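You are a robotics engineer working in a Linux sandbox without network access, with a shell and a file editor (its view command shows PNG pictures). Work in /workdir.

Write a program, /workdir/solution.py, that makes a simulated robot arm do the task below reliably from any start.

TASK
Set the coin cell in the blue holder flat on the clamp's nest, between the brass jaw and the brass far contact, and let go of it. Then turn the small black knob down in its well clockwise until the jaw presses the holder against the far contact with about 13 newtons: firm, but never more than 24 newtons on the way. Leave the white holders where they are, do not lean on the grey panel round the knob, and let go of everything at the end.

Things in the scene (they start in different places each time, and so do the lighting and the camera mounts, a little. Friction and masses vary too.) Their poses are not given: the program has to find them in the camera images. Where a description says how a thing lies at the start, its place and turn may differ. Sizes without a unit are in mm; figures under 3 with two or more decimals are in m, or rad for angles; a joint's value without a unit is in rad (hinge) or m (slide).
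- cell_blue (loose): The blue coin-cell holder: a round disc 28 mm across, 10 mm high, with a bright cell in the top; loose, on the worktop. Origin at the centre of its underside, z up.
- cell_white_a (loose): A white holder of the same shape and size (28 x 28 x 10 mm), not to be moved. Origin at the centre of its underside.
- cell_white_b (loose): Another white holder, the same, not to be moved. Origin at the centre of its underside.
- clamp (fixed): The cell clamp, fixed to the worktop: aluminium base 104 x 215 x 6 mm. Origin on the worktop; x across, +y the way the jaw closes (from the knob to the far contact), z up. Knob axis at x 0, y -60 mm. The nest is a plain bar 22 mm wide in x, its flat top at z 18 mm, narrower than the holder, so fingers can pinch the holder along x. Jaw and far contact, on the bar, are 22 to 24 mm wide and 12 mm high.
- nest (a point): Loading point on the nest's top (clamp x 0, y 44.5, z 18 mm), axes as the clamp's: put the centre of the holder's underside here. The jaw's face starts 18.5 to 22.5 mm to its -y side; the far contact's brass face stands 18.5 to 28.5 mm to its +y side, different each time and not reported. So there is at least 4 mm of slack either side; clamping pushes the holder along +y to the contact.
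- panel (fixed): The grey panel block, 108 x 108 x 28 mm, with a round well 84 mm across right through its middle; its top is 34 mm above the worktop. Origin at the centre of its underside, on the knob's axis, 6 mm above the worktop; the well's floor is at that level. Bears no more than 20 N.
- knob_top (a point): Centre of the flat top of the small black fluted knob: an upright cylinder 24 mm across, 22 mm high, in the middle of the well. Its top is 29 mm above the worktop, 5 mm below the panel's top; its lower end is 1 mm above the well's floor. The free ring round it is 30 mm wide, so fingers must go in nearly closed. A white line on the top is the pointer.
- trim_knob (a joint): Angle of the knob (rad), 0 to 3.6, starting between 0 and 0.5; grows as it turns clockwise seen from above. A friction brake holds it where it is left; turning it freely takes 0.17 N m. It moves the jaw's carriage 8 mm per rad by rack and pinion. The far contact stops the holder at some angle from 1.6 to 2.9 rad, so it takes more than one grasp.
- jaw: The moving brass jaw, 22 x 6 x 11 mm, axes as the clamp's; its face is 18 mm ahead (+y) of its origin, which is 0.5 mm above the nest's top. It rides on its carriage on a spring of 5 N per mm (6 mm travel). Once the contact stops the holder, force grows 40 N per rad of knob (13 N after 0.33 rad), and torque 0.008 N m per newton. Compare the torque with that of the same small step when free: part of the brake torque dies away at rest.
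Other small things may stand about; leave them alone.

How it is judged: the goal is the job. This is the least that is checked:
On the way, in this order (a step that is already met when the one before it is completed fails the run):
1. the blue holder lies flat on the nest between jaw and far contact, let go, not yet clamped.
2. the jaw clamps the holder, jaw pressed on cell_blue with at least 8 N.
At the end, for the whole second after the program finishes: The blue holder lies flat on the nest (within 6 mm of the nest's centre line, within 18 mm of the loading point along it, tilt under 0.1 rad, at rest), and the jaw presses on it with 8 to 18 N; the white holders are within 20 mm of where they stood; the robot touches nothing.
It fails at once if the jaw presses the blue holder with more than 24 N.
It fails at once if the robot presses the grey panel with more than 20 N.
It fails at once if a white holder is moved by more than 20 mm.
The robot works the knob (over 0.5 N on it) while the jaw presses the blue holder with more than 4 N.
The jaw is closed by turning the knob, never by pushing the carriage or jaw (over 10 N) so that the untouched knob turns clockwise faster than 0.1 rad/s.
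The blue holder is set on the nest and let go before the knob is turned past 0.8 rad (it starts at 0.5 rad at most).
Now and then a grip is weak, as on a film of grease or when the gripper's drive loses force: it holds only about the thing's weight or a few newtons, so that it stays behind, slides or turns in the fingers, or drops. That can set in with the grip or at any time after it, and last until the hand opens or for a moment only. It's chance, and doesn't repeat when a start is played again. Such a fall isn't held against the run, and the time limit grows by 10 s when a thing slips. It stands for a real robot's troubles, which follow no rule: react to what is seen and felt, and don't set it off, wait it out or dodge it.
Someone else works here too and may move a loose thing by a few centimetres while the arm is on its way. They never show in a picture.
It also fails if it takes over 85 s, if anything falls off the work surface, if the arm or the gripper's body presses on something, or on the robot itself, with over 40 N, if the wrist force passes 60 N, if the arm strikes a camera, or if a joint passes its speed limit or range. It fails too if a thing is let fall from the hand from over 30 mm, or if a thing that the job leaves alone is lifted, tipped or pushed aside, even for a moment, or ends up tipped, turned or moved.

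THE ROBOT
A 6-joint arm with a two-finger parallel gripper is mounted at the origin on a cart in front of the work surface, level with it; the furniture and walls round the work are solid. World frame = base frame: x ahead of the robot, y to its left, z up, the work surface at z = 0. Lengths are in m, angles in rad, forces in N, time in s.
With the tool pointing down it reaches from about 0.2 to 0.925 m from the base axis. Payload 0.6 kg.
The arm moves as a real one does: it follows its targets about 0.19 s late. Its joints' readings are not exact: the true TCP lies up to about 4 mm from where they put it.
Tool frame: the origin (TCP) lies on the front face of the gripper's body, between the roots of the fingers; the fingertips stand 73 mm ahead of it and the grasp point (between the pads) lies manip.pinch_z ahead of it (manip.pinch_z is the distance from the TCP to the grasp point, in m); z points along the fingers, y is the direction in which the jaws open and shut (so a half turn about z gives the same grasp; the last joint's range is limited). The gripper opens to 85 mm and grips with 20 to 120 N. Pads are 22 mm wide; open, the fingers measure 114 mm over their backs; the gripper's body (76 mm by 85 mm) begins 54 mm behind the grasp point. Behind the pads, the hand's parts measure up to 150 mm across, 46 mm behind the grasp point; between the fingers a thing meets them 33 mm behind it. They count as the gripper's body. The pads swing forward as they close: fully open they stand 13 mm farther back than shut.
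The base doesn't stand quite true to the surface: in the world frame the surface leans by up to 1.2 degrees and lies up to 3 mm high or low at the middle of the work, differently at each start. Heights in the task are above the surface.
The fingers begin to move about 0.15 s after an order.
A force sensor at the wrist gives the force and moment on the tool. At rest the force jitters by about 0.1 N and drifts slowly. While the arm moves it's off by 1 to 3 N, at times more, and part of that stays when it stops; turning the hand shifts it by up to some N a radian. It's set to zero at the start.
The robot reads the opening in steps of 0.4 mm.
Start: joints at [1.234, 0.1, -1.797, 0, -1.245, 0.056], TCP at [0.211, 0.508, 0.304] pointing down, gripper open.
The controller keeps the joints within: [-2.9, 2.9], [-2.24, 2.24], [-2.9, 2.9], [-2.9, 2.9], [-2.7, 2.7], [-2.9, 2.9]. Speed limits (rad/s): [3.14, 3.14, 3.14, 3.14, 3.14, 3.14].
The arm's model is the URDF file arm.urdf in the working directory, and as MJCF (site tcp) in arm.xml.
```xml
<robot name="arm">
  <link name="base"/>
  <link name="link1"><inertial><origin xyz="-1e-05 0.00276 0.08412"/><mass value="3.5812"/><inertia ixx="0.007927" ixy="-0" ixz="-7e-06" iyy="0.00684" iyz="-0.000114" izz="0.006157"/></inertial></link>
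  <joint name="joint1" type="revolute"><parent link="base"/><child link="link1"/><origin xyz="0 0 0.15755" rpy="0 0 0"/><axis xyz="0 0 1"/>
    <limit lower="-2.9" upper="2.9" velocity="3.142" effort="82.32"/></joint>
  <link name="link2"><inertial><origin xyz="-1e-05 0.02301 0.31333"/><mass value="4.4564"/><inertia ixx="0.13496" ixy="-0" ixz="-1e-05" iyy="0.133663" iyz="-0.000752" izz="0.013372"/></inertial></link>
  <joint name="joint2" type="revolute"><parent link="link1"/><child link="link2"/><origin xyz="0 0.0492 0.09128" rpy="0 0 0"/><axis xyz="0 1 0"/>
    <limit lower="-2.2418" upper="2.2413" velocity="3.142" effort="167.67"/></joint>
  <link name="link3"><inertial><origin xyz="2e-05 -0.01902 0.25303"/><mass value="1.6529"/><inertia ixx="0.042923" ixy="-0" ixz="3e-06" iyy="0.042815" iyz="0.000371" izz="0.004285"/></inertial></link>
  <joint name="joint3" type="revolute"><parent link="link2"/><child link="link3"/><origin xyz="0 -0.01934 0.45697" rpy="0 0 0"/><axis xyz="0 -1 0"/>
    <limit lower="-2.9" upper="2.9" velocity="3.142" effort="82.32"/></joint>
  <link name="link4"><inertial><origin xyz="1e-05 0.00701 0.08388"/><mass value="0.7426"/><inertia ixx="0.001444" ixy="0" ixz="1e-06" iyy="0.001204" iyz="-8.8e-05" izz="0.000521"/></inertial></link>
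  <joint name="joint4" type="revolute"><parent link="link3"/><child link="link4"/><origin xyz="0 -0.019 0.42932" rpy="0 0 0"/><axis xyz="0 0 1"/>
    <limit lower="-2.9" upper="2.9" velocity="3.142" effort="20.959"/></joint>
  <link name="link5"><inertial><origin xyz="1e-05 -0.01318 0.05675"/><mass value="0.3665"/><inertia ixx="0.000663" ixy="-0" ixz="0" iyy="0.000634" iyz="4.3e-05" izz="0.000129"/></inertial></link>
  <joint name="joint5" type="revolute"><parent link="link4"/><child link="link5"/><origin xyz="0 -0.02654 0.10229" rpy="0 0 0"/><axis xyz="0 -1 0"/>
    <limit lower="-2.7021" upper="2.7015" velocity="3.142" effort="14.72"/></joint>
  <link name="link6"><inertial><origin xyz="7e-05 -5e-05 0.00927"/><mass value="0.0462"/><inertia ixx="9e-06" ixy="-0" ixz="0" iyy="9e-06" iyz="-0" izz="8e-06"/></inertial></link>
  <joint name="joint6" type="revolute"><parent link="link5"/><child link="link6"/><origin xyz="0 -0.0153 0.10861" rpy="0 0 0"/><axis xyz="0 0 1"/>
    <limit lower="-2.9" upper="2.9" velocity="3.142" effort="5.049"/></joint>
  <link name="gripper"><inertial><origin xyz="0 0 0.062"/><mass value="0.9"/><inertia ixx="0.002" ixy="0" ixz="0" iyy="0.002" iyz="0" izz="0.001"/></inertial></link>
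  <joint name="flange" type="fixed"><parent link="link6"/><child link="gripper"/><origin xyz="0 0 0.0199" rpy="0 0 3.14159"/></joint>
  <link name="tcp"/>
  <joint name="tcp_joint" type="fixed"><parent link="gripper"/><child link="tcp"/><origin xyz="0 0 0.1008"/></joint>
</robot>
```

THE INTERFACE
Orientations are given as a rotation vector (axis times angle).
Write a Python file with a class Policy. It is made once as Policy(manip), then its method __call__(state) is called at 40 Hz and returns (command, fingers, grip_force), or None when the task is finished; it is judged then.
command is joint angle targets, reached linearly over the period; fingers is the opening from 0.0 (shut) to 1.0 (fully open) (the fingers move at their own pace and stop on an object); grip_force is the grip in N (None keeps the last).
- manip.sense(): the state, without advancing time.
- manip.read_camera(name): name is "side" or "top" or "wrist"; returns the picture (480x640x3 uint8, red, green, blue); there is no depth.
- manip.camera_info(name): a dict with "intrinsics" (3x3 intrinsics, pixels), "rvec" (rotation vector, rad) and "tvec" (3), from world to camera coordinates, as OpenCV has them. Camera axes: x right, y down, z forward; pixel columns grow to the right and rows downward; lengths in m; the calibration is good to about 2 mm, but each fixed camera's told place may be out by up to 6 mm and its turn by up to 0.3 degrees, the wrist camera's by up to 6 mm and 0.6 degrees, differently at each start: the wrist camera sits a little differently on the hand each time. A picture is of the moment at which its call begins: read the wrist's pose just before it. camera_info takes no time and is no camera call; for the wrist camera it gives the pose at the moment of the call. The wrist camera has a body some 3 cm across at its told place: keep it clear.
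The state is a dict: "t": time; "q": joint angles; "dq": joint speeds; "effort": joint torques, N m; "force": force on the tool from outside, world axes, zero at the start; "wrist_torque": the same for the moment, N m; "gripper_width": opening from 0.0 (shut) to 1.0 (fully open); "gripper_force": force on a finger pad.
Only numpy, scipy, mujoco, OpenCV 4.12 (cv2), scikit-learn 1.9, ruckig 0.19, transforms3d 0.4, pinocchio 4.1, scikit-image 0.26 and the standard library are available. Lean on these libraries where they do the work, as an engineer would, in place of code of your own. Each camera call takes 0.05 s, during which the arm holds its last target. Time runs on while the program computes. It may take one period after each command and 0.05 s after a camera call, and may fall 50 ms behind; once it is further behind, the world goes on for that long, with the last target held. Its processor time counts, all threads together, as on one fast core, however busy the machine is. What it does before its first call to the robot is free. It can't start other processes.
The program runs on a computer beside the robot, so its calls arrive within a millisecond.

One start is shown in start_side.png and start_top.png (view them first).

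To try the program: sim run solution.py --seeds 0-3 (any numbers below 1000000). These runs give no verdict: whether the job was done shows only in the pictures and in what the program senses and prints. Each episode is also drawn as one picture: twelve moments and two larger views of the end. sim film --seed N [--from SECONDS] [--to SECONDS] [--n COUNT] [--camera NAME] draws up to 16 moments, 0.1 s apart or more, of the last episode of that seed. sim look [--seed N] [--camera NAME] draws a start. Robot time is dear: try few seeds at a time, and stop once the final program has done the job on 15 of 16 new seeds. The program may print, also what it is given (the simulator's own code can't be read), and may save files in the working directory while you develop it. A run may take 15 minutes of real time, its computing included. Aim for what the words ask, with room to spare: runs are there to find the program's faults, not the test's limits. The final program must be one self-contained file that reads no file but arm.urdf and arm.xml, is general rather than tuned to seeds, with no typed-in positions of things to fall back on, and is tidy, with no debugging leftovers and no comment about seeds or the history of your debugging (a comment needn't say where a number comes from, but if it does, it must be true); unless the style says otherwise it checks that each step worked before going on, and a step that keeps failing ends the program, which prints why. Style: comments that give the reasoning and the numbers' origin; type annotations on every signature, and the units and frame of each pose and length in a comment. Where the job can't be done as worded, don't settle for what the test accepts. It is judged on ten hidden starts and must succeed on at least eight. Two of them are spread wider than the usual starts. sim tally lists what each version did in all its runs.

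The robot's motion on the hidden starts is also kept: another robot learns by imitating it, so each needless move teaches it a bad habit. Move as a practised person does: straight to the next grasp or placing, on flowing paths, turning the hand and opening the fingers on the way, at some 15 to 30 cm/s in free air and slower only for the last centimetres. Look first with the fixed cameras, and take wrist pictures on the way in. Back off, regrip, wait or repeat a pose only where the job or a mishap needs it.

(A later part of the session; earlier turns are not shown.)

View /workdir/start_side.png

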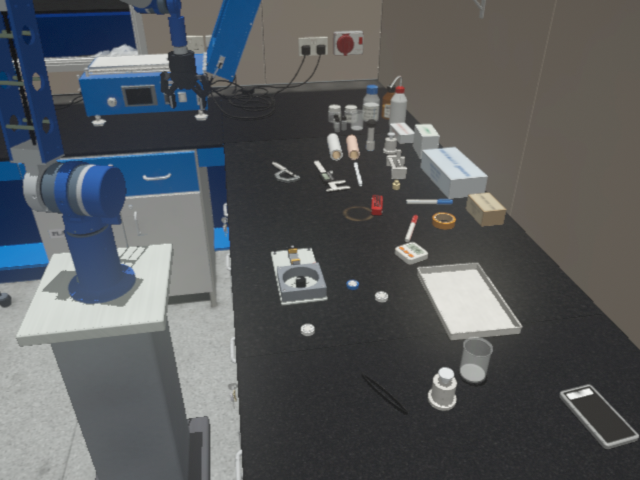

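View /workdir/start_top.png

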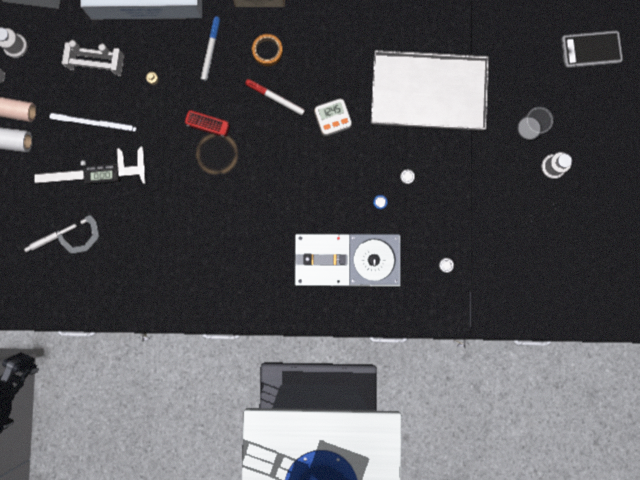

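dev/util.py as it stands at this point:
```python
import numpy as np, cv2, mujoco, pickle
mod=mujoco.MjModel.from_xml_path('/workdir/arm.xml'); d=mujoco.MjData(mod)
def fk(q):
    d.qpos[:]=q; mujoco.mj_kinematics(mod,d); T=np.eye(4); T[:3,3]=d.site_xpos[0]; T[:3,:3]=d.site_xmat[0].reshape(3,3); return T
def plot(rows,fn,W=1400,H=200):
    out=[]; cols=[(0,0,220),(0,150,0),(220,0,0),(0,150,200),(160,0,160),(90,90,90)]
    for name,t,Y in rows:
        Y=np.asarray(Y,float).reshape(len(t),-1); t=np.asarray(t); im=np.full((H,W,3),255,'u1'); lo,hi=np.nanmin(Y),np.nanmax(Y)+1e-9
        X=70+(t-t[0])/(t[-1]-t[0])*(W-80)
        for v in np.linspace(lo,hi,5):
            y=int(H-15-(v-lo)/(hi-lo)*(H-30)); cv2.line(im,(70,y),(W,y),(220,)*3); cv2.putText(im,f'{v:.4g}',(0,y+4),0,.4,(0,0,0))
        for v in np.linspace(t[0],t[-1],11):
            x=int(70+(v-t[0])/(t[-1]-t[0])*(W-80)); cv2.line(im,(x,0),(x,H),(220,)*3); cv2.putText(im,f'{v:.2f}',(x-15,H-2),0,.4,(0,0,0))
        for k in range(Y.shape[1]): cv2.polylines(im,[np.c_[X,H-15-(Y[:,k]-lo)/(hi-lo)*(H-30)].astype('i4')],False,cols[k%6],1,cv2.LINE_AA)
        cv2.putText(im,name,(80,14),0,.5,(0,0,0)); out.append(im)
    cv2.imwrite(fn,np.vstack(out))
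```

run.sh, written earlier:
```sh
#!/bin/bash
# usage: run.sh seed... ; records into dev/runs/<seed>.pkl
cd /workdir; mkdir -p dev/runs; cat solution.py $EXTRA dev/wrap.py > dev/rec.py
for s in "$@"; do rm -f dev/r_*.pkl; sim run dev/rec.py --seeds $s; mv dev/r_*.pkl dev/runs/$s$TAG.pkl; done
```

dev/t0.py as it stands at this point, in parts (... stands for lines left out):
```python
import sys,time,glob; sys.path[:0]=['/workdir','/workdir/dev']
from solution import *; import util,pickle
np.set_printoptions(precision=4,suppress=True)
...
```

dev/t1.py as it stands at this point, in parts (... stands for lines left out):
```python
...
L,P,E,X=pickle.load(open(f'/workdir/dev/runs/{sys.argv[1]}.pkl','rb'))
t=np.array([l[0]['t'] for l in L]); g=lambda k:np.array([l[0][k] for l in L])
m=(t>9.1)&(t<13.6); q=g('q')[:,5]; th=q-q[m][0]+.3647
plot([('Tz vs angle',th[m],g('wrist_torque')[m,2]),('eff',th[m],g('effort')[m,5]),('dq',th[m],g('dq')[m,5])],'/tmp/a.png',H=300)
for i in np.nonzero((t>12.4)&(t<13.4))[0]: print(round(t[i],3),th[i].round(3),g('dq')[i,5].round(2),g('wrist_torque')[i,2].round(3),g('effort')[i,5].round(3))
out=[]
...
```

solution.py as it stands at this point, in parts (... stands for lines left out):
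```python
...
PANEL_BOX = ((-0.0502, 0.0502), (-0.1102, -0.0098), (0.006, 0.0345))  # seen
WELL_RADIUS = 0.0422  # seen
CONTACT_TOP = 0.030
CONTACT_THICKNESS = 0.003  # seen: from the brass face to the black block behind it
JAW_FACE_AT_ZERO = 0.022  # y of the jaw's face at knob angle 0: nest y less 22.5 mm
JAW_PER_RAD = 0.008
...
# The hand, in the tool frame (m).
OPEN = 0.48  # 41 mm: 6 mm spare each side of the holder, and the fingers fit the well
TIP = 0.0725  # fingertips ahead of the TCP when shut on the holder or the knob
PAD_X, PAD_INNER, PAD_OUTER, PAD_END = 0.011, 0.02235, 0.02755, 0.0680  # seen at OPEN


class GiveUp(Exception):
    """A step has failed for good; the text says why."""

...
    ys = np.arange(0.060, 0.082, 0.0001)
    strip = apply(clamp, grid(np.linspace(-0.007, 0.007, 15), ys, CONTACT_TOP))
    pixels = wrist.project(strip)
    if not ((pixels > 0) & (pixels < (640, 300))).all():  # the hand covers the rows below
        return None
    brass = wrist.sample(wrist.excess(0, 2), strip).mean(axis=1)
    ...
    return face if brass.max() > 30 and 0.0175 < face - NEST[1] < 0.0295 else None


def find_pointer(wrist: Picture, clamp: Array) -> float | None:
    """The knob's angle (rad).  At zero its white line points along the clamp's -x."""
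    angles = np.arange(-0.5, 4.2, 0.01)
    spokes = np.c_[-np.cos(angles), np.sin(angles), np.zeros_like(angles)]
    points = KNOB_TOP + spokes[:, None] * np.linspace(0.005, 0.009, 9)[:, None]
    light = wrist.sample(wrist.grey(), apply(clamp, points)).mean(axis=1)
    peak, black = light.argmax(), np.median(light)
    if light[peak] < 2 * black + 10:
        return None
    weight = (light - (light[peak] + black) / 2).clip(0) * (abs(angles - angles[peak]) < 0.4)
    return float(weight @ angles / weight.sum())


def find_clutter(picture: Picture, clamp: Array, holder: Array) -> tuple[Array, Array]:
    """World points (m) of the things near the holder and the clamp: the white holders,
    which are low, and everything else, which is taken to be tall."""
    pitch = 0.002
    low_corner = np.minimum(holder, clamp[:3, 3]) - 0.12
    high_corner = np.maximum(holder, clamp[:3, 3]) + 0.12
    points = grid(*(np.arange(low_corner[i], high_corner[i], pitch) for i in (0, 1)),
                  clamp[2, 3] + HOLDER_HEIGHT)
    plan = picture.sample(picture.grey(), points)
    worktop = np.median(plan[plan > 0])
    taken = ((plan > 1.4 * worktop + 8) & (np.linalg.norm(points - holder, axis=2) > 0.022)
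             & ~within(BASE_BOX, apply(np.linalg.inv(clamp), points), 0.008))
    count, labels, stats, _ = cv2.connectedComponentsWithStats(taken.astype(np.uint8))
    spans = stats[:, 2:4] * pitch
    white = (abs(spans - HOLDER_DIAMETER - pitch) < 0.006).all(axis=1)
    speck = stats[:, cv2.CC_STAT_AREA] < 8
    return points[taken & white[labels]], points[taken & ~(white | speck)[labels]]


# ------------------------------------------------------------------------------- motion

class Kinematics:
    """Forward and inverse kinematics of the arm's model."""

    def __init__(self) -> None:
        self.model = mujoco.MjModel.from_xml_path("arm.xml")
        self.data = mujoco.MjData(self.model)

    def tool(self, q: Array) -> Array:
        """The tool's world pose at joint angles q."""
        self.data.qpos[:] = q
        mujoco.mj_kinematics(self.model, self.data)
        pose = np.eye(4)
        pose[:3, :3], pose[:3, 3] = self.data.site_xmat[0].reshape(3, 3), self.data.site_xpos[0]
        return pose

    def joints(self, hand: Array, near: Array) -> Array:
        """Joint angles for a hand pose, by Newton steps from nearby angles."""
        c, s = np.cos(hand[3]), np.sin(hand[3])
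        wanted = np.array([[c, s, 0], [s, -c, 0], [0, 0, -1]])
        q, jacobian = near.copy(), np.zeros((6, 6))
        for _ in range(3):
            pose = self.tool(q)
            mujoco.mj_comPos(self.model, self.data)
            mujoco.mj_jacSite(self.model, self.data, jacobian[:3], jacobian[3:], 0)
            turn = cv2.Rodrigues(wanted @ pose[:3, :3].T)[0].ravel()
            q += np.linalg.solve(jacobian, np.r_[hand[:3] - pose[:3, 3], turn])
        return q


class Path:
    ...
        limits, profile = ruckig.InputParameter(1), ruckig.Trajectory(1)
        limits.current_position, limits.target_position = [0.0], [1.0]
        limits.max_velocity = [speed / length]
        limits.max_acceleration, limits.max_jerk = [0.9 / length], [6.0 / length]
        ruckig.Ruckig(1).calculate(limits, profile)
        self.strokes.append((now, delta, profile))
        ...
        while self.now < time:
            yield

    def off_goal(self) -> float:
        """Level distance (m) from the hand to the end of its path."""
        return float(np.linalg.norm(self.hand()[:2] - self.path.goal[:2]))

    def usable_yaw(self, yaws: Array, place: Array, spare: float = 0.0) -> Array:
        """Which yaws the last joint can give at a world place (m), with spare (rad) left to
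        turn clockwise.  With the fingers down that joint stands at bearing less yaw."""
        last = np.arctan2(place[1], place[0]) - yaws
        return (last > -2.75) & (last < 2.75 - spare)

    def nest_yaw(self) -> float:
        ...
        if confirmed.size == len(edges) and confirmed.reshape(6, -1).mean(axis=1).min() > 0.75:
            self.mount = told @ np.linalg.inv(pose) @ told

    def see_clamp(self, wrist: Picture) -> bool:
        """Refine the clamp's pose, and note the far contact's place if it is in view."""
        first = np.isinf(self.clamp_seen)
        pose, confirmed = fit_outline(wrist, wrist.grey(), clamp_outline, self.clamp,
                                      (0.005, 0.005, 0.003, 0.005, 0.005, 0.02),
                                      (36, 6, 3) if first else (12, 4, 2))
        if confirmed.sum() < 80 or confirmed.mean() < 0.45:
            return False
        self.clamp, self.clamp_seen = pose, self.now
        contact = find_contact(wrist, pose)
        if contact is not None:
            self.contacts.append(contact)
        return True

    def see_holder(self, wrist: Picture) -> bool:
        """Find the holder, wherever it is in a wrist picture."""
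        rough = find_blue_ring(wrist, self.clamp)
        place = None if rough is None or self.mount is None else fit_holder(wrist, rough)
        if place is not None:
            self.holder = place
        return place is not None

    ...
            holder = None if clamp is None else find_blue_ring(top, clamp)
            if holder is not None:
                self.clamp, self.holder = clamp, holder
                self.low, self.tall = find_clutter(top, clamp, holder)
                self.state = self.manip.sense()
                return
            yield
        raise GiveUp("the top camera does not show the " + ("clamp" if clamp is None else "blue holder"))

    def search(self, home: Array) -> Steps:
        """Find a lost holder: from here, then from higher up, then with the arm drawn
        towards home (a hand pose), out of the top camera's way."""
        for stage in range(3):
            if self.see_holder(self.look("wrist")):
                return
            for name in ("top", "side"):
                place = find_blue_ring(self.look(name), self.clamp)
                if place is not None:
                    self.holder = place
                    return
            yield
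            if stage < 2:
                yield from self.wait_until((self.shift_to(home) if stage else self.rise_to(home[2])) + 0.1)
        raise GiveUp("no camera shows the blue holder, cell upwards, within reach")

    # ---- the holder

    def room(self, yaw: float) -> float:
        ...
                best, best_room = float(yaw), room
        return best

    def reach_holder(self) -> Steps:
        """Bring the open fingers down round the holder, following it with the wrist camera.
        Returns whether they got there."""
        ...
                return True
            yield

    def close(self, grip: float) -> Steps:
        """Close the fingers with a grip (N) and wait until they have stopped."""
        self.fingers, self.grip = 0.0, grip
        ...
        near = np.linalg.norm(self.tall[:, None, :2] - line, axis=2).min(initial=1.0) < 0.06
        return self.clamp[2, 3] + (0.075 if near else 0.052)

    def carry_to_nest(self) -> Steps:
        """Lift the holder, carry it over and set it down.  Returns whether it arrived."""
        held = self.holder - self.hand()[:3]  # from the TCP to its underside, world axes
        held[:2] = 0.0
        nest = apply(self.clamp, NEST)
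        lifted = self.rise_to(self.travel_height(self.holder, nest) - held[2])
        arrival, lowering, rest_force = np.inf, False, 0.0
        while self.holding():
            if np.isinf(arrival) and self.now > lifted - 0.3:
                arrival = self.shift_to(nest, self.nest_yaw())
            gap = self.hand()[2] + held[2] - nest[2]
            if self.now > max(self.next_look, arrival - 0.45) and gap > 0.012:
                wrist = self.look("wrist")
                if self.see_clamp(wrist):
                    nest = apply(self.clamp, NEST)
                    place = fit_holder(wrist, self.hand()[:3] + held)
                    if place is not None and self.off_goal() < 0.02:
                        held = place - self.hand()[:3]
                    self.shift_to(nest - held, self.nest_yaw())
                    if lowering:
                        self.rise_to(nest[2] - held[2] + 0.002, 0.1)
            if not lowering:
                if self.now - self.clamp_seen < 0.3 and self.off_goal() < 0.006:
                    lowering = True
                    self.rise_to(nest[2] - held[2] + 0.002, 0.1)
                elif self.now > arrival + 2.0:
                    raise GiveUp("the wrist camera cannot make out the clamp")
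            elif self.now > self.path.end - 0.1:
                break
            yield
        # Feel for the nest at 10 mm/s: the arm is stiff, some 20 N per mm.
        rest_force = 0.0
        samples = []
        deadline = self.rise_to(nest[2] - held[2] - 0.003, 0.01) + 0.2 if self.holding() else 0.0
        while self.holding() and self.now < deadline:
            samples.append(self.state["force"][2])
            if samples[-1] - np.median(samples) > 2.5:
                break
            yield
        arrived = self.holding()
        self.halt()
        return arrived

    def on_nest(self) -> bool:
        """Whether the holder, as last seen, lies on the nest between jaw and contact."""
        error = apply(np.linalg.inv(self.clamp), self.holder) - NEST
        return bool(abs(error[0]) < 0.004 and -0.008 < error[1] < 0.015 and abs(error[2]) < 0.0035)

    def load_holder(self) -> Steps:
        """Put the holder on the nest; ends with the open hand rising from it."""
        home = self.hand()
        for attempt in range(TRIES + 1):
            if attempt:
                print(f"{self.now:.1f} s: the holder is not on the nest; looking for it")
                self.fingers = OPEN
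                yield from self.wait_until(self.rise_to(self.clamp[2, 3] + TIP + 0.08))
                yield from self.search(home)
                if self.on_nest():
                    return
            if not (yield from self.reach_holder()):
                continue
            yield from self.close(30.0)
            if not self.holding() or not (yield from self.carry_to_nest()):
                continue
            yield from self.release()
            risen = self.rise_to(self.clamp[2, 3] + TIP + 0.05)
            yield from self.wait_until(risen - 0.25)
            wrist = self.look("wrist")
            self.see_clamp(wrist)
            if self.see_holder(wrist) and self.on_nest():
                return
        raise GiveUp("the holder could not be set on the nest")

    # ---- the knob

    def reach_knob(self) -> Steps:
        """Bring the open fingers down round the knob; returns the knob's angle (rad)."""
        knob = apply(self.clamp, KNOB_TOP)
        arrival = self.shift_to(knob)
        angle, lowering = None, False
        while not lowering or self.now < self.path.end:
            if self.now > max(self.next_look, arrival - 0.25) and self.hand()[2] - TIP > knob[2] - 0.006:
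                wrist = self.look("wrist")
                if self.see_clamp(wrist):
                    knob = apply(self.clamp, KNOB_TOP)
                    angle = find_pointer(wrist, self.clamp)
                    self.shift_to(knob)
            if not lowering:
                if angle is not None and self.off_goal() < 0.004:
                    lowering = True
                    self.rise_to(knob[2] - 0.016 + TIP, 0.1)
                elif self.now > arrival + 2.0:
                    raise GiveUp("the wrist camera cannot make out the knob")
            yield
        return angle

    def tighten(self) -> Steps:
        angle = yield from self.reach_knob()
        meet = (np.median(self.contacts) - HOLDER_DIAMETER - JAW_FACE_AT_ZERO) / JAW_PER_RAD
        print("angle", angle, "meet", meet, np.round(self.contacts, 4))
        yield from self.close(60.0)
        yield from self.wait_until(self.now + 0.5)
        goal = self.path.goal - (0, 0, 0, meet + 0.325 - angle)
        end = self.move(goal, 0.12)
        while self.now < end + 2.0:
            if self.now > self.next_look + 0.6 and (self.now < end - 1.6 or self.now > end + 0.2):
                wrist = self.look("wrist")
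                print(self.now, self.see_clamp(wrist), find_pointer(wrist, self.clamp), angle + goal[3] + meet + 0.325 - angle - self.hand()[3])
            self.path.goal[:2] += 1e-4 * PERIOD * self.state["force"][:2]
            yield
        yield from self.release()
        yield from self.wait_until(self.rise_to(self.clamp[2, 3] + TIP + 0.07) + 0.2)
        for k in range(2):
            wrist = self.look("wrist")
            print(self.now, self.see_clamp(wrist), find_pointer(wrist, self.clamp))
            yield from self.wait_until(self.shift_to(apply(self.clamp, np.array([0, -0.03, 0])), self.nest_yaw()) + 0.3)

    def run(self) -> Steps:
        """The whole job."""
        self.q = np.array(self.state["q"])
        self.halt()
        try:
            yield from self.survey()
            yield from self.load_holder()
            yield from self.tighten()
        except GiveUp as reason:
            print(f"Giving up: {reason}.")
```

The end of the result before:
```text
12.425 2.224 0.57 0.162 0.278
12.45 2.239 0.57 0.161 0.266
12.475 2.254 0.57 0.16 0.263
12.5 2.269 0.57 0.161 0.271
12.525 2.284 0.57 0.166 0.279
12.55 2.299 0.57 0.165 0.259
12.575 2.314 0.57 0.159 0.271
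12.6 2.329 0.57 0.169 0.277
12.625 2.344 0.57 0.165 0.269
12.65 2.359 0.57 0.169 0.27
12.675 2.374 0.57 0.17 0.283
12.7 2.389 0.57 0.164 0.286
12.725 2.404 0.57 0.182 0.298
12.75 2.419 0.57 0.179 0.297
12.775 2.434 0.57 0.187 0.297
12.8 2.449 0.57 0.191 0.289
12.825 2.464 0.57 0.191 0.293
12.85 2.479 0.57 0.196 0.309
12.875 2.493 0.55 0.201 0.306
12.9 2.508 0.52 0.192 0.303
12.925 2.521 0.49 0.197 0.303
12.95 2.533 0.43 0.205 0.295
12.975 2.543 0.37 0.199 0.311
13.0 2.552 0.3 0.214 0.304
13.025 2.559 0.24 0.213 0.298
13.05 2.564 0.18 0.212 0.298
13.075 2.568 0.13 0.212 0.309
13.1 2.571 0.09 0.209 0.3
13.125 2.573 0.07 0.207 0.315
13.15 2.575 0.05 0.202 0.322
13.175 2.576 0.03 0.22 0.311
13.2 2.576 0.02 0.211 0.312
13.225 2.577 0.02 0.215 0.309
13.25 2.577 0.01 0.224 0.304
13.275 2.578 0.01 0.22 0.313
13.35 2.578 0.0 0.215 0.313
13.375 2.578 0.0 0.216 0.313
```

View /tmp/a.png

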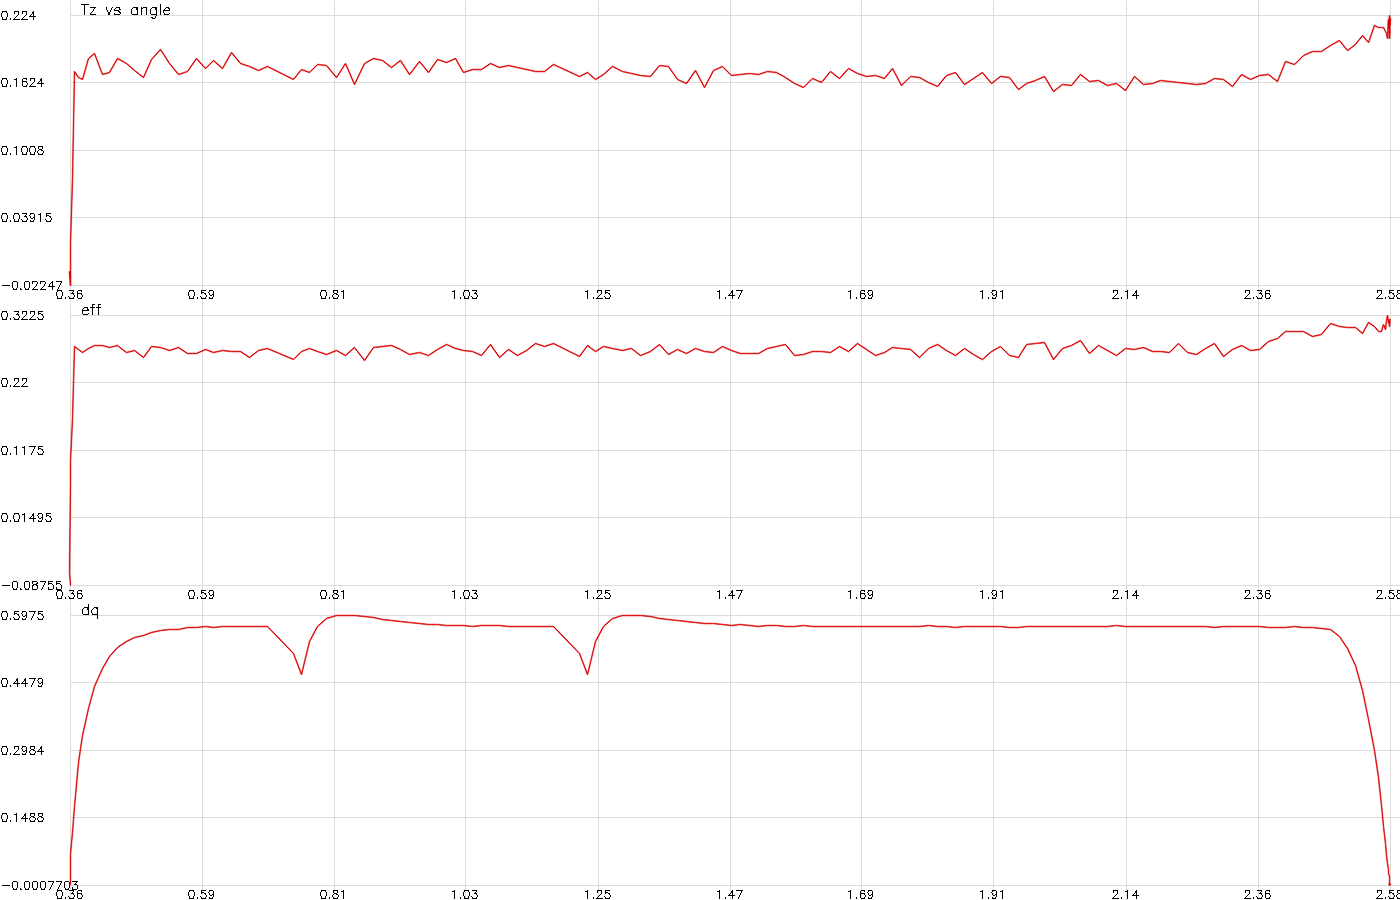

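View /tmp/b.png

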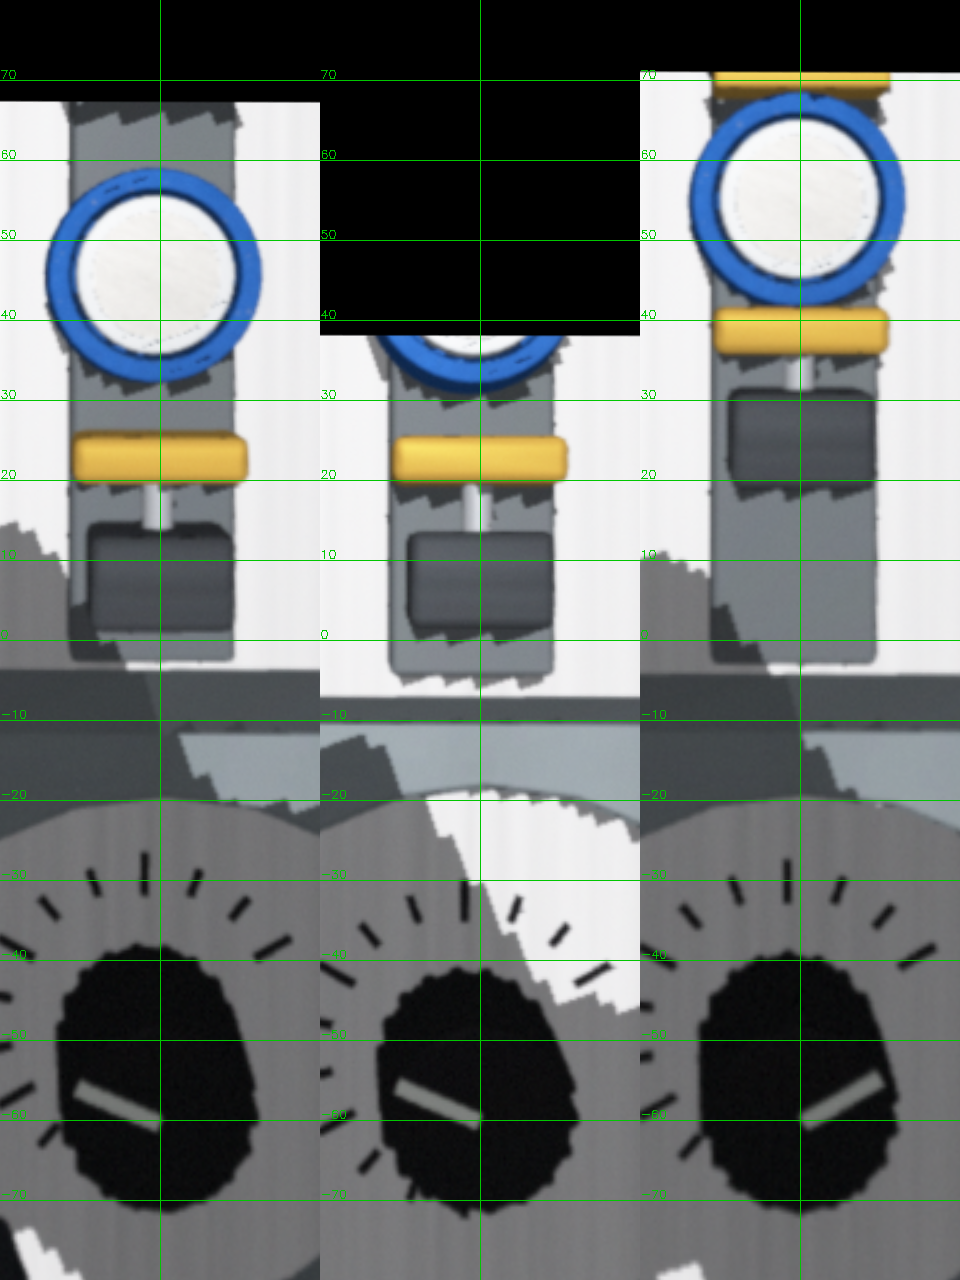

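```bash
cd /workdir; python - <<'E'
s=open('solution.py').read()
def between(a,b,new):
    global s
    i=s.index(a); j=s.index(b,i) if b else len(s); s=s[:i]+new+s[j:]
s=s.replace("CONTACT_THICKNESS = 0.003  # seen: from the brass face to the black block behind it","CONTACT_THICKNESS = 0.002  # seen: from the brass face to the black block behind it")
between("def find_pointer","# ------------------------------------------------------------------------------- motion",'''def find_pointer(wrist: Picture, clamp: Array) -> float | None:
    """The knob's angle (rad), zero with the white line along the clamp's -x.  It is read
    from the line's direction, which a small error in the knob's place does not change."""
    disc = grid(*[np.arange(-0.0102, 0.0102, 0.00015)] * 2, 0.0)
    light = wrist.sample(wrist.grey(), apply(clamp, KNOB_TOP + disc))
    on_top = np.linalg.norm(disc, axis=2) < 0.0102
    black, white = np.percentile(light[on_top], (50, 99))
    # The geometric mean keeps a stretch of the line that lies in shade.
    marked = on_top & (light > np.sqrt((black + 10) * (white + 10)))
    count, labels, stats, _ = cv2.connectedComponentsWithStats(marked.astype(np.uint8))
    if count < 2 or stats[1:, cv2.CC_STAT_AREA].max() < 200:
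        return None
    line = disc[labels == 1 + stats[1:, cv2.CC_STAT_AREA].argmax()][:, :2]
    spread, axes = np.linalg.eigh(np.cov(line.T))
    if spread[1] < 6 * spread[0]:
        return None
    x, y = axes[:, 1] * np.sign(axes[:, 1] @ line.mean(axis=0))
    return float(wrap(np.arctan2(y, -x) - 1.8) + 1.8)


def find_clutter(picture: Picture, clamp: Array, holder: Array, contrast: float) -> tuple[Array, Array]:
    """World points (m) of things near the holder and the clamp that are contrast times as
    bright as the worktop: the white holders, which are low, and the rest, taken as tall."""
    pitch = 0.002
    span = np.stack([holder, clamp[:3, 3]])
    points = grid(*(np.arange(span[:, i].min() - 0.12, span[:, i].max() + 0.12, pitch) for i in (0, 1)),
                  clamp[2, 3] + HOLDER_HEIGHT)
    grey = picture.grey()
    for box in (BASE_BOX, PANEL_BOX):
        wider = corners(np.add(box, [(-0.007, 0.007), (-0.007, 0.007), (0, 0)]))
        cv2.fillConvexPoly(grey, cv2.convexHull(picture.project(apply(clamp, wider)).astype(np.int32)), 0)
    plan = picture.sample(grey, points)
    worktop = np.percentile(plan[plan > 0], 40) if plan.any() else 0.0
    taken = (plan > contrast * (worktop + 6)) & (np.linalg.norm(points - holder, axis=2) > 0.022)
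    _, labels, stats, _ = cv2.connectedComponentsWithStats(taken.astype(np.uint8))
    white = (abs((stats[:, 2:4] - 1) * pitch - HOLDER_DIAMETER) < 0.006).all(axis=1)
    speck = stats[:, cv2.CC_STAT_AREA] < 8
    return points[taken & white[labels]], points[taken & ~(white | speck)[labels]]


# -------------------------------------------------------------------------------- touch

def meeting_angle(expected: float, samples: list[tuple[float, float]]) -> float:
    """The knob angle (rad) at which the far contact stops the holder.

    samples are (knob angle, wrist torque in N m) while turning.  The torque is level up to
    the meeting and then climbs at a known rate, so fitting that bend needs neither the
    brake's torque nor the sensor's zero.  Until the bend shows, the angle expected from
    the pictures decides; if it fails to show, the estimate moves on ahead of the knob.
    """
    if not samples:
        return expected
    angles, torques = np.array(samples).T
    recent = angles > angles.max() - 0.75  # short, as the sensor's zero shifts with the turn
    candidates = np.arange(1.3, 3.3, 0.005)
    brake = torques[recent] - TORQUE_PER_N * FORCE_PER_RAD * (angles[recent] - candidates[:, None]).clip(0)
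    # 0.008 N m covers the jitter (0.005) and drift; the pictures are trusted to 0.08 rad.
    cost = brake.var(axis=1) * recent.sum() / 0.008 ** 2 + ((candidates - expected) / 0.08) ** 2
    return float(candidates[cost.argmin()])


''')
s=s.replace("limits.max_acceleration, limits.max_jerk = [0.9 / length], [6.0 / length]","""# Slow strokes also brake gently, so the last centimetre of a descent is the slowest.
        limits.max_acceleration, limits.max_jerk = [3 * speed / length], [6.0 / length]""")
between("    def off_goal","    def usable_yaw",'''    def off_goal(self) -> float:
        """Level distance (m) that the fingers are still to be led, by travel or by turning."""
        left = self.path.goal - self.path.target(self.now)
        return float(np.linalg.norm(left[:2]) + 0.035 * abs(left[3]))

''')
between("    def see_clamp","    def see_holder",'''    def see_clamp(self, wrist: Picture) -> bool:
        """Refine the clamp's pose, and note the far contact's place if it is in view."""
        if self.mount is None:
            return False
        reaches = (12, 4, 2) if self.now - self.clamp_seen < 1.0 else (30, 8, 4, 2)
        pose, confirmed = fit_outline(wrist, wrist.grey(), clamp_outline, self.clamp,
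                                      (0.005, 0.005, 0.003, 0.005, 0.005, 0.02), reaches)
        if confirmed.sum() < 80 or confirmed.mean() < 0.45:
            return False
        if np.isinf(self.clamp_seen):
            # All that the top camera showed shares its error, which is now known.
            error = pose[:3, 3] - self.clamp[:3, 3]
            self.low, self.tall = self.low + error, self.tall + error
        self.clamp, self.clamp_seen = pose, self.now
        contact = find_contact(wrist, pose)
        if contact is not None:
            self.contacts.append(contact)
        return True

''')
s=s.replace("find_clutter(top, clamp, holder)","find_clutter(top, clamp, holder, 1.4)")
between("    def search","    # ---- the holder",'''    def search(self, home: Array) -> Steps:
        """Find a lost holder: from here, then from higher up, then with the arm drawn back
        to home (a hand pose), out of the top camera's way.  Returns whether it was the
        wrist camera that saw it."""
        for stage in range(3):
            if stage:
                yield from self.wait_until(self.rise_to(home[2]) if stage == 1 else self.shift_to(home))
            if self.see_holder(self.look("wrist")):
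                return True
            for name in ("top", "side"):
                place = find_blue_ring(self.look(name), self.clamp)
                if place is not None:
                    self.holder = place
                    return False
        raise GiveUp("no camera shows the blue holder, cell upwards, within reach")

''')
between("    def reach_holder","    def close(",'''    def bumped(self, rest: Array) -> bool:
        """Halt if the force has left its resting value (N) by more than motion explains."""
        hit = bool(np.linalg.norm(self.state["force"] - rest) > 6)
        if hit:
            self.halt()
        return hit

    def line_up(self) -> Steps:
        """Bring the open hand over the holder, wherever the wrist camera shows it to be by
        now.  Returns, with the hand still sinking, whether it is in line."""
        self.fingers = OPEN
        hover = self.clamp[2, 3] + TIP + 0.065  # the tips are above the tallest neighbours
        height = np.clip(self.hand()[2], hover, hover + 0.055)
        arrival = self.move(np.r_[self.holder[:2], height, self.grasp_yaw(self.nest_yaw(), 0.012)])
        while self.now < arrival - 0.35:
            # The way in leads over the clamp: time to find the camera's mount, and the clamp.
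            if np.isinf(self.clamp_seen) and self.now > max(self.next_look + 0.1, arrival - 1.3):
                self.see_clamp(self.look("wrist"))
            yield
        patience, seen = self.rise_to(hover, 0.2) + 0.6, -np.inf
        deadline = patience + 4.0
        while self.now < min(patience, deadline):
            if self.now > self.next_look:
                wrist = self.look("wrist")
                if self.see_holder(wrist):
                    # The white holders may have been moved too; above the pads' rows, as
                    # the only bright things, they stand out even in shade.
                    wrist.rgb = wrist.rgb[:PAD_ROW]
                    self.low = np.vstack([self.low, *find_clutter(wrist, self.clamp, self.holder, 3.0)])
                    seen = self.now
                    patience = self.shift_to(self.holder, self.grasp_yaw(self.path.goal[3], 0.006)) + 0.8
            if self.now - seen < 0.3 and self.off_goal() < 0.012 and self.hand()[2] < hover + 0.045:
                return True
            yield
        return False

    def straddle_holder(self) -> Steps:
        """Lower the fingers round the holder, watching it; returns whether they got there."""
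        rest = self.state["force"]
        # The tips stop 2.5 mm short of its underside, which is seen to within about 1 mm.
        landing = self.rise_to(self.holder[2] + TIP + 0.0025, 0.15)
        while self.now < landing - 0.05:
            if self.bumped(rest):
                return False
            above = self.hand()[2] - TIP - self.holder[2]
            if self.now > self.next_look and above > 0.02 and self.see_holder(self.look("wrist")):
                if np.linalg.norm(self.holder[:2] - self.path.goal[:2]) > 0.005:
                    self.halt()
                    return False
                self.move(np.r_[self.holder + (0, 0, TIP + 0.0025), self.path.goal[3]])
            yield
        return True

''')
between("    def carry_to_nest","    def on_nest",'''    def carry_to_nest(self) -> Steps:
        """Lift the holder, carry it over and set it down.  Returns whether it arrived."""
        held = np.array([0.0, 0.0, self.holder[2] - self.hand()[2]])  # TCP to underside, world axes
        nest = apply(self.clamp, NEST)
        lifted = self.rise_to(self.travel_height(self.holder, nest) - held[2])
        arrival = landing = np.inf
        while self.holding() and self.now < landing - 0.12:
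            if np.isinf(arrival) and self.now > lifted - 0.28:
                arrival = self.shift_to(nest, self.nest_yaw())
            if self.now > max(self.next_look, arrival - 0.45) and self.hand()[2] + held[2] > nest[2] + 0.014:
                wrist = self.look("wrist")
                # The holder may have slipped in the fingers, so it too is measured afresh.
                place = fit_holder(wrist, self.hand()[:3] + held)
                if place is not None:
                    held = place - self.hand()[:3]
                if self.see_clamp(wrist):
                    nest = apply(self.clamp, NEST)
                    height = self.path.goal[2] if np.isinf(landing) else nest[2] - held[2] + 0.0015
                    self.move(np.r_[(nest - held)[:2], height, self.nest_yaw()])
            if np.isinf(landing):
                if self.now - self.clamp_seen < 0.3 and self.off_goal() < 0.01:
                    landing, rest = self.rise_to(nest[2] - held[2] + 0.0015, 0.13), self.state["force"]
                elif self.now > arrival + 2.0:
                    raise GiveUp("the wrist camera cannot make out the clamp")
            elif self.bumped(rest):
                return self.holding()
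            yield
        # Feel for the nest at 10 mm/s, as the arm is stiff: some 20 N per mm.
        deadline, forces = self.rise_to(self.path.goal[2] - 0.005, 0.01) + 0.2, []
        while self.holding() and self.now < deadline:
            forces.append(self.state["force"][2])
            if forces[-1] - np.median(forces) > 2.5:
                break
            yield
        self.halt()
        return self.holding()

''')
s=s.replace("abs(error[2]) < 0.0035","abs(error[2]) < 0.0025")
between("    def load_holder",None,'''    def load_holder(self) -> Steps:
        """Put the holder on the nest; ends with the open hand rising from it."""
        home = self.hand()
        for _ in range(TRIES + 1):
            if not ((yield from self.line_up()) and (yield from self.straddle_holder())):
                trouble = "the fingers did not get round the holder"
            else:
                yield from self.close(20.0)  # the least grip; the holder is light
                if self.holding() and (yield from self.carry_to_nest()):
                    yield from self.release()
                    yield from self.wait_until(self.rise_to(self.clamp[2, 3] + TIP + 0.05) - 0.25)
                    wrist = self.look("wrist")
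                    self.see_clamp(wrist)
                    if self.see_holder(wrist) and self.on_nest():
                        return
                    trouble = "the holder does not lie on the nest"
                else:
                    trouble = "the holder is not in the fingers"
            print(f"{self.now:.1f} s: {trouble}.")
            self.fingers = OPEN
            yield from self.wait_until(self.rise_to(max(self.path.goal[2], self.clamp[2, 3] + TIP + 0.07)))
            if (yield from self.search(home)) and self.on_nest():
                return
        raise GiveUp(trouble)

    # ---- the knob

    def knob_yaw(self, turn: float) -> float:
        """The yaw nearest to the present one from which the last joint can still turn
        clockwise by turn (rad), with 0.3 rad in hand."""
        knob = apply(self.clamp, KNOB_TOP)
        return max(self.path.goal[3], np.arctan2(knob[1], knob[0]) + turn + 0.3 - WRIST_RANGE)

    def straddle_knob(self, turn: float) -> Steps:
        """Bring the open fingers down round the knob, ready for a turn (rad).  Returns the
        knob's angle (rad), or None if the fingers met something."""
        knob = apply(self.clamp, KNOB_TOP)
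        arrival, landing, angle = self.shift_to(knob, self.knob_yaw(turn)), np.inf, None
        while self.now < landing - 0.05:
            if self.now > max(self.next_look, arrival - 0.35) and self.hand()[2] - TIP > knob[2]:
                wrist = self.look("wrist")
                if self.see_clamp(wrist):
                    knob, pointer = apply(self.clamp, KNOB_TOP), find_pointer(wrist, self.clamp)
                    angle = angle if pointer is None else pointer
                    self.shift_to(knob)
            if np.isinf(landing):
                if angle is not None and self.off_goal() < 0.008:
                    # The pads take the upper 16 mm of the knob and stay 7 mm off the floor.
                    landing, rest = self.rise_to(knob[2] - 0.016 + TIP, 0.13), self.state["force"]
                elif self.now > arrival + 2.0:
                    raise GiveUp("the wrist camera cannot make out the knob")
            elif self.bumped(rest):
                return None
            yield
        return angle

    def read_knob(self) -> float | None:
        """The knob's angle (rad) from a fresh wrist picture."""
        wrist = self.look("wrist")
        self.see_clamp(wrist)
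        return find_pointer(wrist, self.clamp)

    def turn_knob(self, angle: float, expected: float, samples: list[tuple[float, float]]) -> Steps:
        """Grip the knob, which stands at angle, and turn it to the goal force; expected is
        the meeting angle from the pictures (rad).  Adds to samples (see meeting_angle).
        Returns the angle the knob has if it followed the hand, and whether the grip held."""
        rest_force, rest_torque = self.state["force"], self.state["wrist_torque"][2]
        yield from self.close(60.0)  # enough for twice the final 0.27 N m at friction 0.4
        start, led, rate, faint = self.state["q"][5], angle, 0.0, 0
        while True:
            reached = angle + self.state["q"][5] - start
            torque = self.state["wrist_torque"][2] - rest_torque
            if reached > angle + 0.04 and self.state["dq"][5] > 0.3:
                # Slower than this the brake's torque fades; far below its 0.17 N m, the pads slide.
                faint = faint + 1 if torque < 0.1 else 0
                if not faint:
                    samples.append((reached, self.state["wrist_torque"][2]))
            meeting = meeting_angle(expected, samples)
            if meeting > 3.1:
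                raise GiveUp("the jaw has met nothing within its travel")
            left = min(meeting + GOAL_FORCE / FORCE_PER_RAD - led, WRIST_RANGE - self.q[5])
            if faint > 1 or (left < 0.01 and led - reached < 0.02):
                return reached, faint <= 1
            # Brisk while the knob is free, 0.6 rad/s from 0.4 rad before the meeting, so
            # that the bend is felt in time despite the lag; 4 rad/s^2 between speeds.
            cruise = min(1.4, np.sqrt(0.6 ** 2 + 8 * max(meeting - 0.4 - led, 0)))
            rate = min(rate + 4 * PERIOD, cruise, np.sqrt(8 * max(left, 0)), max(left, 0) / PERIOD)
            led += rate * PERIOD
            # Giving way by 0.1 mm/s per N centres the hand on the knob's axis.
            self.path.goal += PERIOD * np.r_[1e-4 * (self.state["force"] - rest_force), -rate]
            yield

    def tighten(self) -> Steps:
        """Turn the knob until the jaw presses with the goal force; ends holding the knob."""
        if not self.contacts:
            raise GiveUp("the far contact was never in view")
        expected = (np.median(self.contacts) - HOLDER_DIAMETER - JAW_FACE_AT_ZERO) / JAW_PER_RAD
        goal = expected + GOAL_FORCE / FORCE_PER_RAD
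        samples: list[tuple[float, float]] = []
        angle = None
        for _ in range(2 * TRIES):
            if angle is None:
                angle = yield from self.straddle_knob(goal)
            if angle is None:
                print(f"{self.now:.1f} s: the fingers met something on the way to the knob.")
                yield from self.wait_until(self.rise_to(self.clamp[2, 3] + TIP + 0.05))
                continue
            earlier = len(samples)
            reached, held = yield from self.turn_knob(angle, expected, samples)
            if not held:
                self.fingers = OPEN
                yield from self.wait_until(self.now + 0.3)
            pointer = self.read_knob()
            angle = reached if pointer is None else pointer
            if abs(angle - reached) > 0.08:
                del samples[earlier:]  # the pads slid unfelt, so these angles are wrong
            force = FORCE_PER_RAD * (angle - meeting_angle(expected, samples))
            if force > 17.5:
                raise GiveUp(f"the jaw presses too hard, with about {force:.0f} N")
            if force > GOAL_FORCE - 2.5:
                print(f"{self.now:.1f} s: the jaw presses with about {force:.1f} N.")
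                return
            print(f"{self.now:.1f} s: the knob stopped short, at {angle:.2f} rad; gripping it afresh.")
            yield from self.release()
            yield from self.wait_until(self.shift_to(self.path.goal, self.knob_yaw(goal - angle)))
        raise GiveUp("the knob does not follow the fingers")

    def run(self) -> Steps:
        """The whole job.  However it ends, the hand lets go and rises clear."""
        self.q = np.array(self.state["q"])
        self.halt()
        try:
            yield from self.survey()
            yield from self.load_holder()
            yield from self.tighten()
        except GiveUp as reason:
            print(f"Giving up: {reason}.")
            self.halt()
            if self.holding() and self.hand()[2] > self.clamp[2, 3] + TIP + 0.03:
                return  # in mid-air the holder is kept rather than dropped
        yield from self.release()
        yield from self.wait_until(self.rise_to(max(self.path.goal[2], self.clamp[2, 3] + TIP + 0.06), 0.2) + 0.1)
''')
s=s.replace("(last > -2.75) & (last < 2.75 - spare)","abs(np.arctan2(place[1], place[0]) - yaws) < WRIST_RANGE").replace("        last = np.arctan2(place[1], place[0]) - yaws\n","")
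s=s.replace('''place: Array, spare: float = 0.0) -> Array:
        """Which yaws the last joint can give at a world place (m), with spare (rad) left to
        turn clockwise.  With the fingers down that joint stands at bearing less yaw."""''','''place: Array) -> Array:
        """Which yaws the last joint can give at a world place (m).  With the fingers down
        that joint stands at the place's bearing less the yaw."""''')
s=s.replace("0.0680  # seen at OPEN\n","0.0680  # seen at OPEN\nPAD_ROW = 270  # the hand covers wrist pictures only below this pixel row\nWRIST_RANGE = 2.75  # rad each way that the last joint is given, of its 2.9\n")
s=s.replace("(pixels < (640, 300))).all():  # the hand covers the rows below","(pixels < (wrist.rgb.shape[1], PAD_ROW))).all():")
open('solution.py','w').write(s)
E
cat > dev/after.py <<'E'

class Policy(Policy):
    def run(s):
        yield from super().run()
        yield from s.wait_until(s.move(np.r_[apply(s.clamp,np.array([0,-0.02,0.13])),s.nest_yaw()])+.3)
        s.see_clamp(s.look('wrist'))
E
cat > dev/ana.py <<'E'
import sys; sys.path[:0]=['/workdir','/workdir/dev']
from solution import *; from util import fk,plot,pickle
np.set_printoptions(precision=2,suppress=True,linewidth=190)
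rows=[]
for name in sys.argv[1:]:
    L,P,E,X=pickle.load(open(f'/workdir/dev/runs/{name}.pkl','rb'))
    t=np.array([l[0]['t'] for l in L]); g=lambda k:np.array([l[0][k] for l in L]); q=g('q'); Tz=g('wrist_torque')[:,2]; F=g('force')
    W=lambda i:Picture(P[i][4],P[i][3]['intrinsics'],fk(P[i][2]['q'])@X['mount'])
    C=[(tt,i,c) for k,tt,i,r,c in E if k=='clamp' and r]
    grip=g('gripper_force')>40; m=grip&(g('dq')[:,5]>.02)
    if not m.any(): print(name,'no turn'); continue
    t0=t[grip][0]; t1=t[grip][-1]; pre=[c for c in C if c[0]<t0][-1]; a0=find_pointer(W(pre[1]),pre[2]); th=q[:,5]-q[grip][0,5]+a0
    ex=(np.median(X['contacts'])-.05)/.008; mm=m&(g('dq')[:,5]>.3)&(th>a0+.04); me=meeting_angle(ex,list(zip(th[mm],Tz[mm])))
    r=mm&(th>me+.03); sl=np.polyfit(th[r],Tz[r],1)[0] if r.sum()>3 else np.nan
    def gap(i,c):
        ys=np.arange(-.005,.05,.00005); w=W(i); pts=apply(c,np.concatenate([grid(np.linspace(a,a+.003,6),ys,.029) for a in(-.007,.004)],1)); b=w.sample(w.excess(0,2),pts).mean(1)
        k=np.flatnonzero(b>b.max()/2); return ys[k[0]]*1e3
    pts=[find_pointer(W(i),c) for tt,i,c in C if tt>t0-1]
    kn=np.array([apply(np.linalg.inv(fk(P[i][2]['q'])),apply(c,KNOB_TOP))[:2] for tt,i,c in C if t0<tt<t1+.1])
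    kw=np.array([apply(c,KNOB_TOP) for tt,i,c in C if t0-.8<tt<t1+.1]); 
    hs=[apply(np.linalg.inv(c[2]),v)-NEST for k,tt,i,r,v in E if k=='holder' and r for c in C if c[1]==i]
    out=f'{name}: exp {ex:.3f} felt-exp {me-ex:+.3f} slope {sl:.2f} base {np.median(Tz[mm]):.3f} end {Tz[grip][-8:].mean()-Tz[mm&(th<me)&(th>me-.3)].mean():.3f} hand {th[grip][-1]:.3f} ptr {np.array(pts,float)} Fmax {np.abs(F[m]).max(0)} knobtool {kn.ravel()*1e3} dW {(kw[-1]-kw[0])*1e3} contacts sd {np.std(X["contacts"])*1e3:.2f} n{len(X["contacts"])} placed {np.ravel(hs)*1e3}'
    if C[-1][0]>t1+1.2:
        c=C[-1]; pa=find_pointer(W(c[1]),c[2]); j0=gap(pre[1],pre[2]); j1=gap(c[1],c[2]); out+=f' | jawback0-8a {j0-8*a0:.2f} spring N {5*(8*(pa-a0)-(j1-j0)):.1f}'
    print(out); rows.append((name,th[m],Tz[m]))
plot(rows,'/tmp/a.png',H=160)
E
EXTRA=dev/after.py dev/run.sh 1 2 11; python dev/ana.py 1 2 11
```

View /tmp/a.png

```text
seed 1: ran (18.52 s)
  peaks (forces smoothed over 0.04 s; joint_speed as a share of its limit): {'wrist_N': 8.2, 'joint_speed': 0.44}
  printed:
    4.0 s: the holder is not in the fingers.
    13.7 s: the jaw presses with about 11.9 N.
    @ 17.18
seed 1 drawn, picture: /workdir/pics/film_5_1.png
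1 run
seed 2: ran (18.47 s)
  peaks (forces smoothed over 0.04 s; joint_speed as a share of its limit): {'wrist_N': 7.9, 'joint_speed': 0.44}; upsets: ['cell_blue was moved 19 mm at 2.2 s']
  printed:
    4.2 s: the holder is not in the fingers.
    13.8 s: the jaw presses with about 12.3 N.
    @ 17.12
seed 2 drawn, picture: /workdir/pics/film_6_2.png
1 run
seed 11: ran (20.92 s)
  peaks (forces smoothed over 0.04 s; joint_speed as a share of its limit): {'wrist_N': 9.75, 'joint_speed': 0.44}
  printed:
    4.3 s: the holder is not in the fingers.
    15.6 s: the jaw presses with about 11.9 N.
    @ 19.57
seed 11 drawn, picture: /workdir/pics/film_7_11.png
1 run
1: exp 2.388 felt-exp +0.097 slope 0.25 base 0.185 end 0.085 hand 2.807 ptr [0.38 0.38 2.78 2.79] Fmax [3.63 3.91 5.28] knobtool [ 0.34 -0.33] dW [ 0.87 -0.66  0.44] contacts sd 0.15 n4 placed [ 0.17  0.39 -0.78] | jawback0-8a 16.43 spring N 12.9
2: exp 2.075 felt-exp +0.035 slope 0.21 base 0.185 end 0.079 hand 2.431 ptr [0.29 0.28 2.42 2.4 ] Fmax [2.34 4.77 4.77] knobtool [0.05 0.13] dW [ 0.31 -1.18  0.41] contacts sd 0.60 n2 placed [ 0.09  0.64 -1.08] | jawback0-8a 16.54 spring N 0.1
11: exp 2.913 felt-exp +0.112 slope 0.28 base 0.187 end 0.095 hand 3.346 ptr [0.19 0.19 0.19 3.32 3.33] Fmax [2.52 5.45 6.21] knobtool [0.09 0.05] dW [-0.29 -1.18  0.46] contacts sd 0.31 n3 placed [ 0.51  0.66 -0.36] | jawback0-8a 16.65 spring N 13.2
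```

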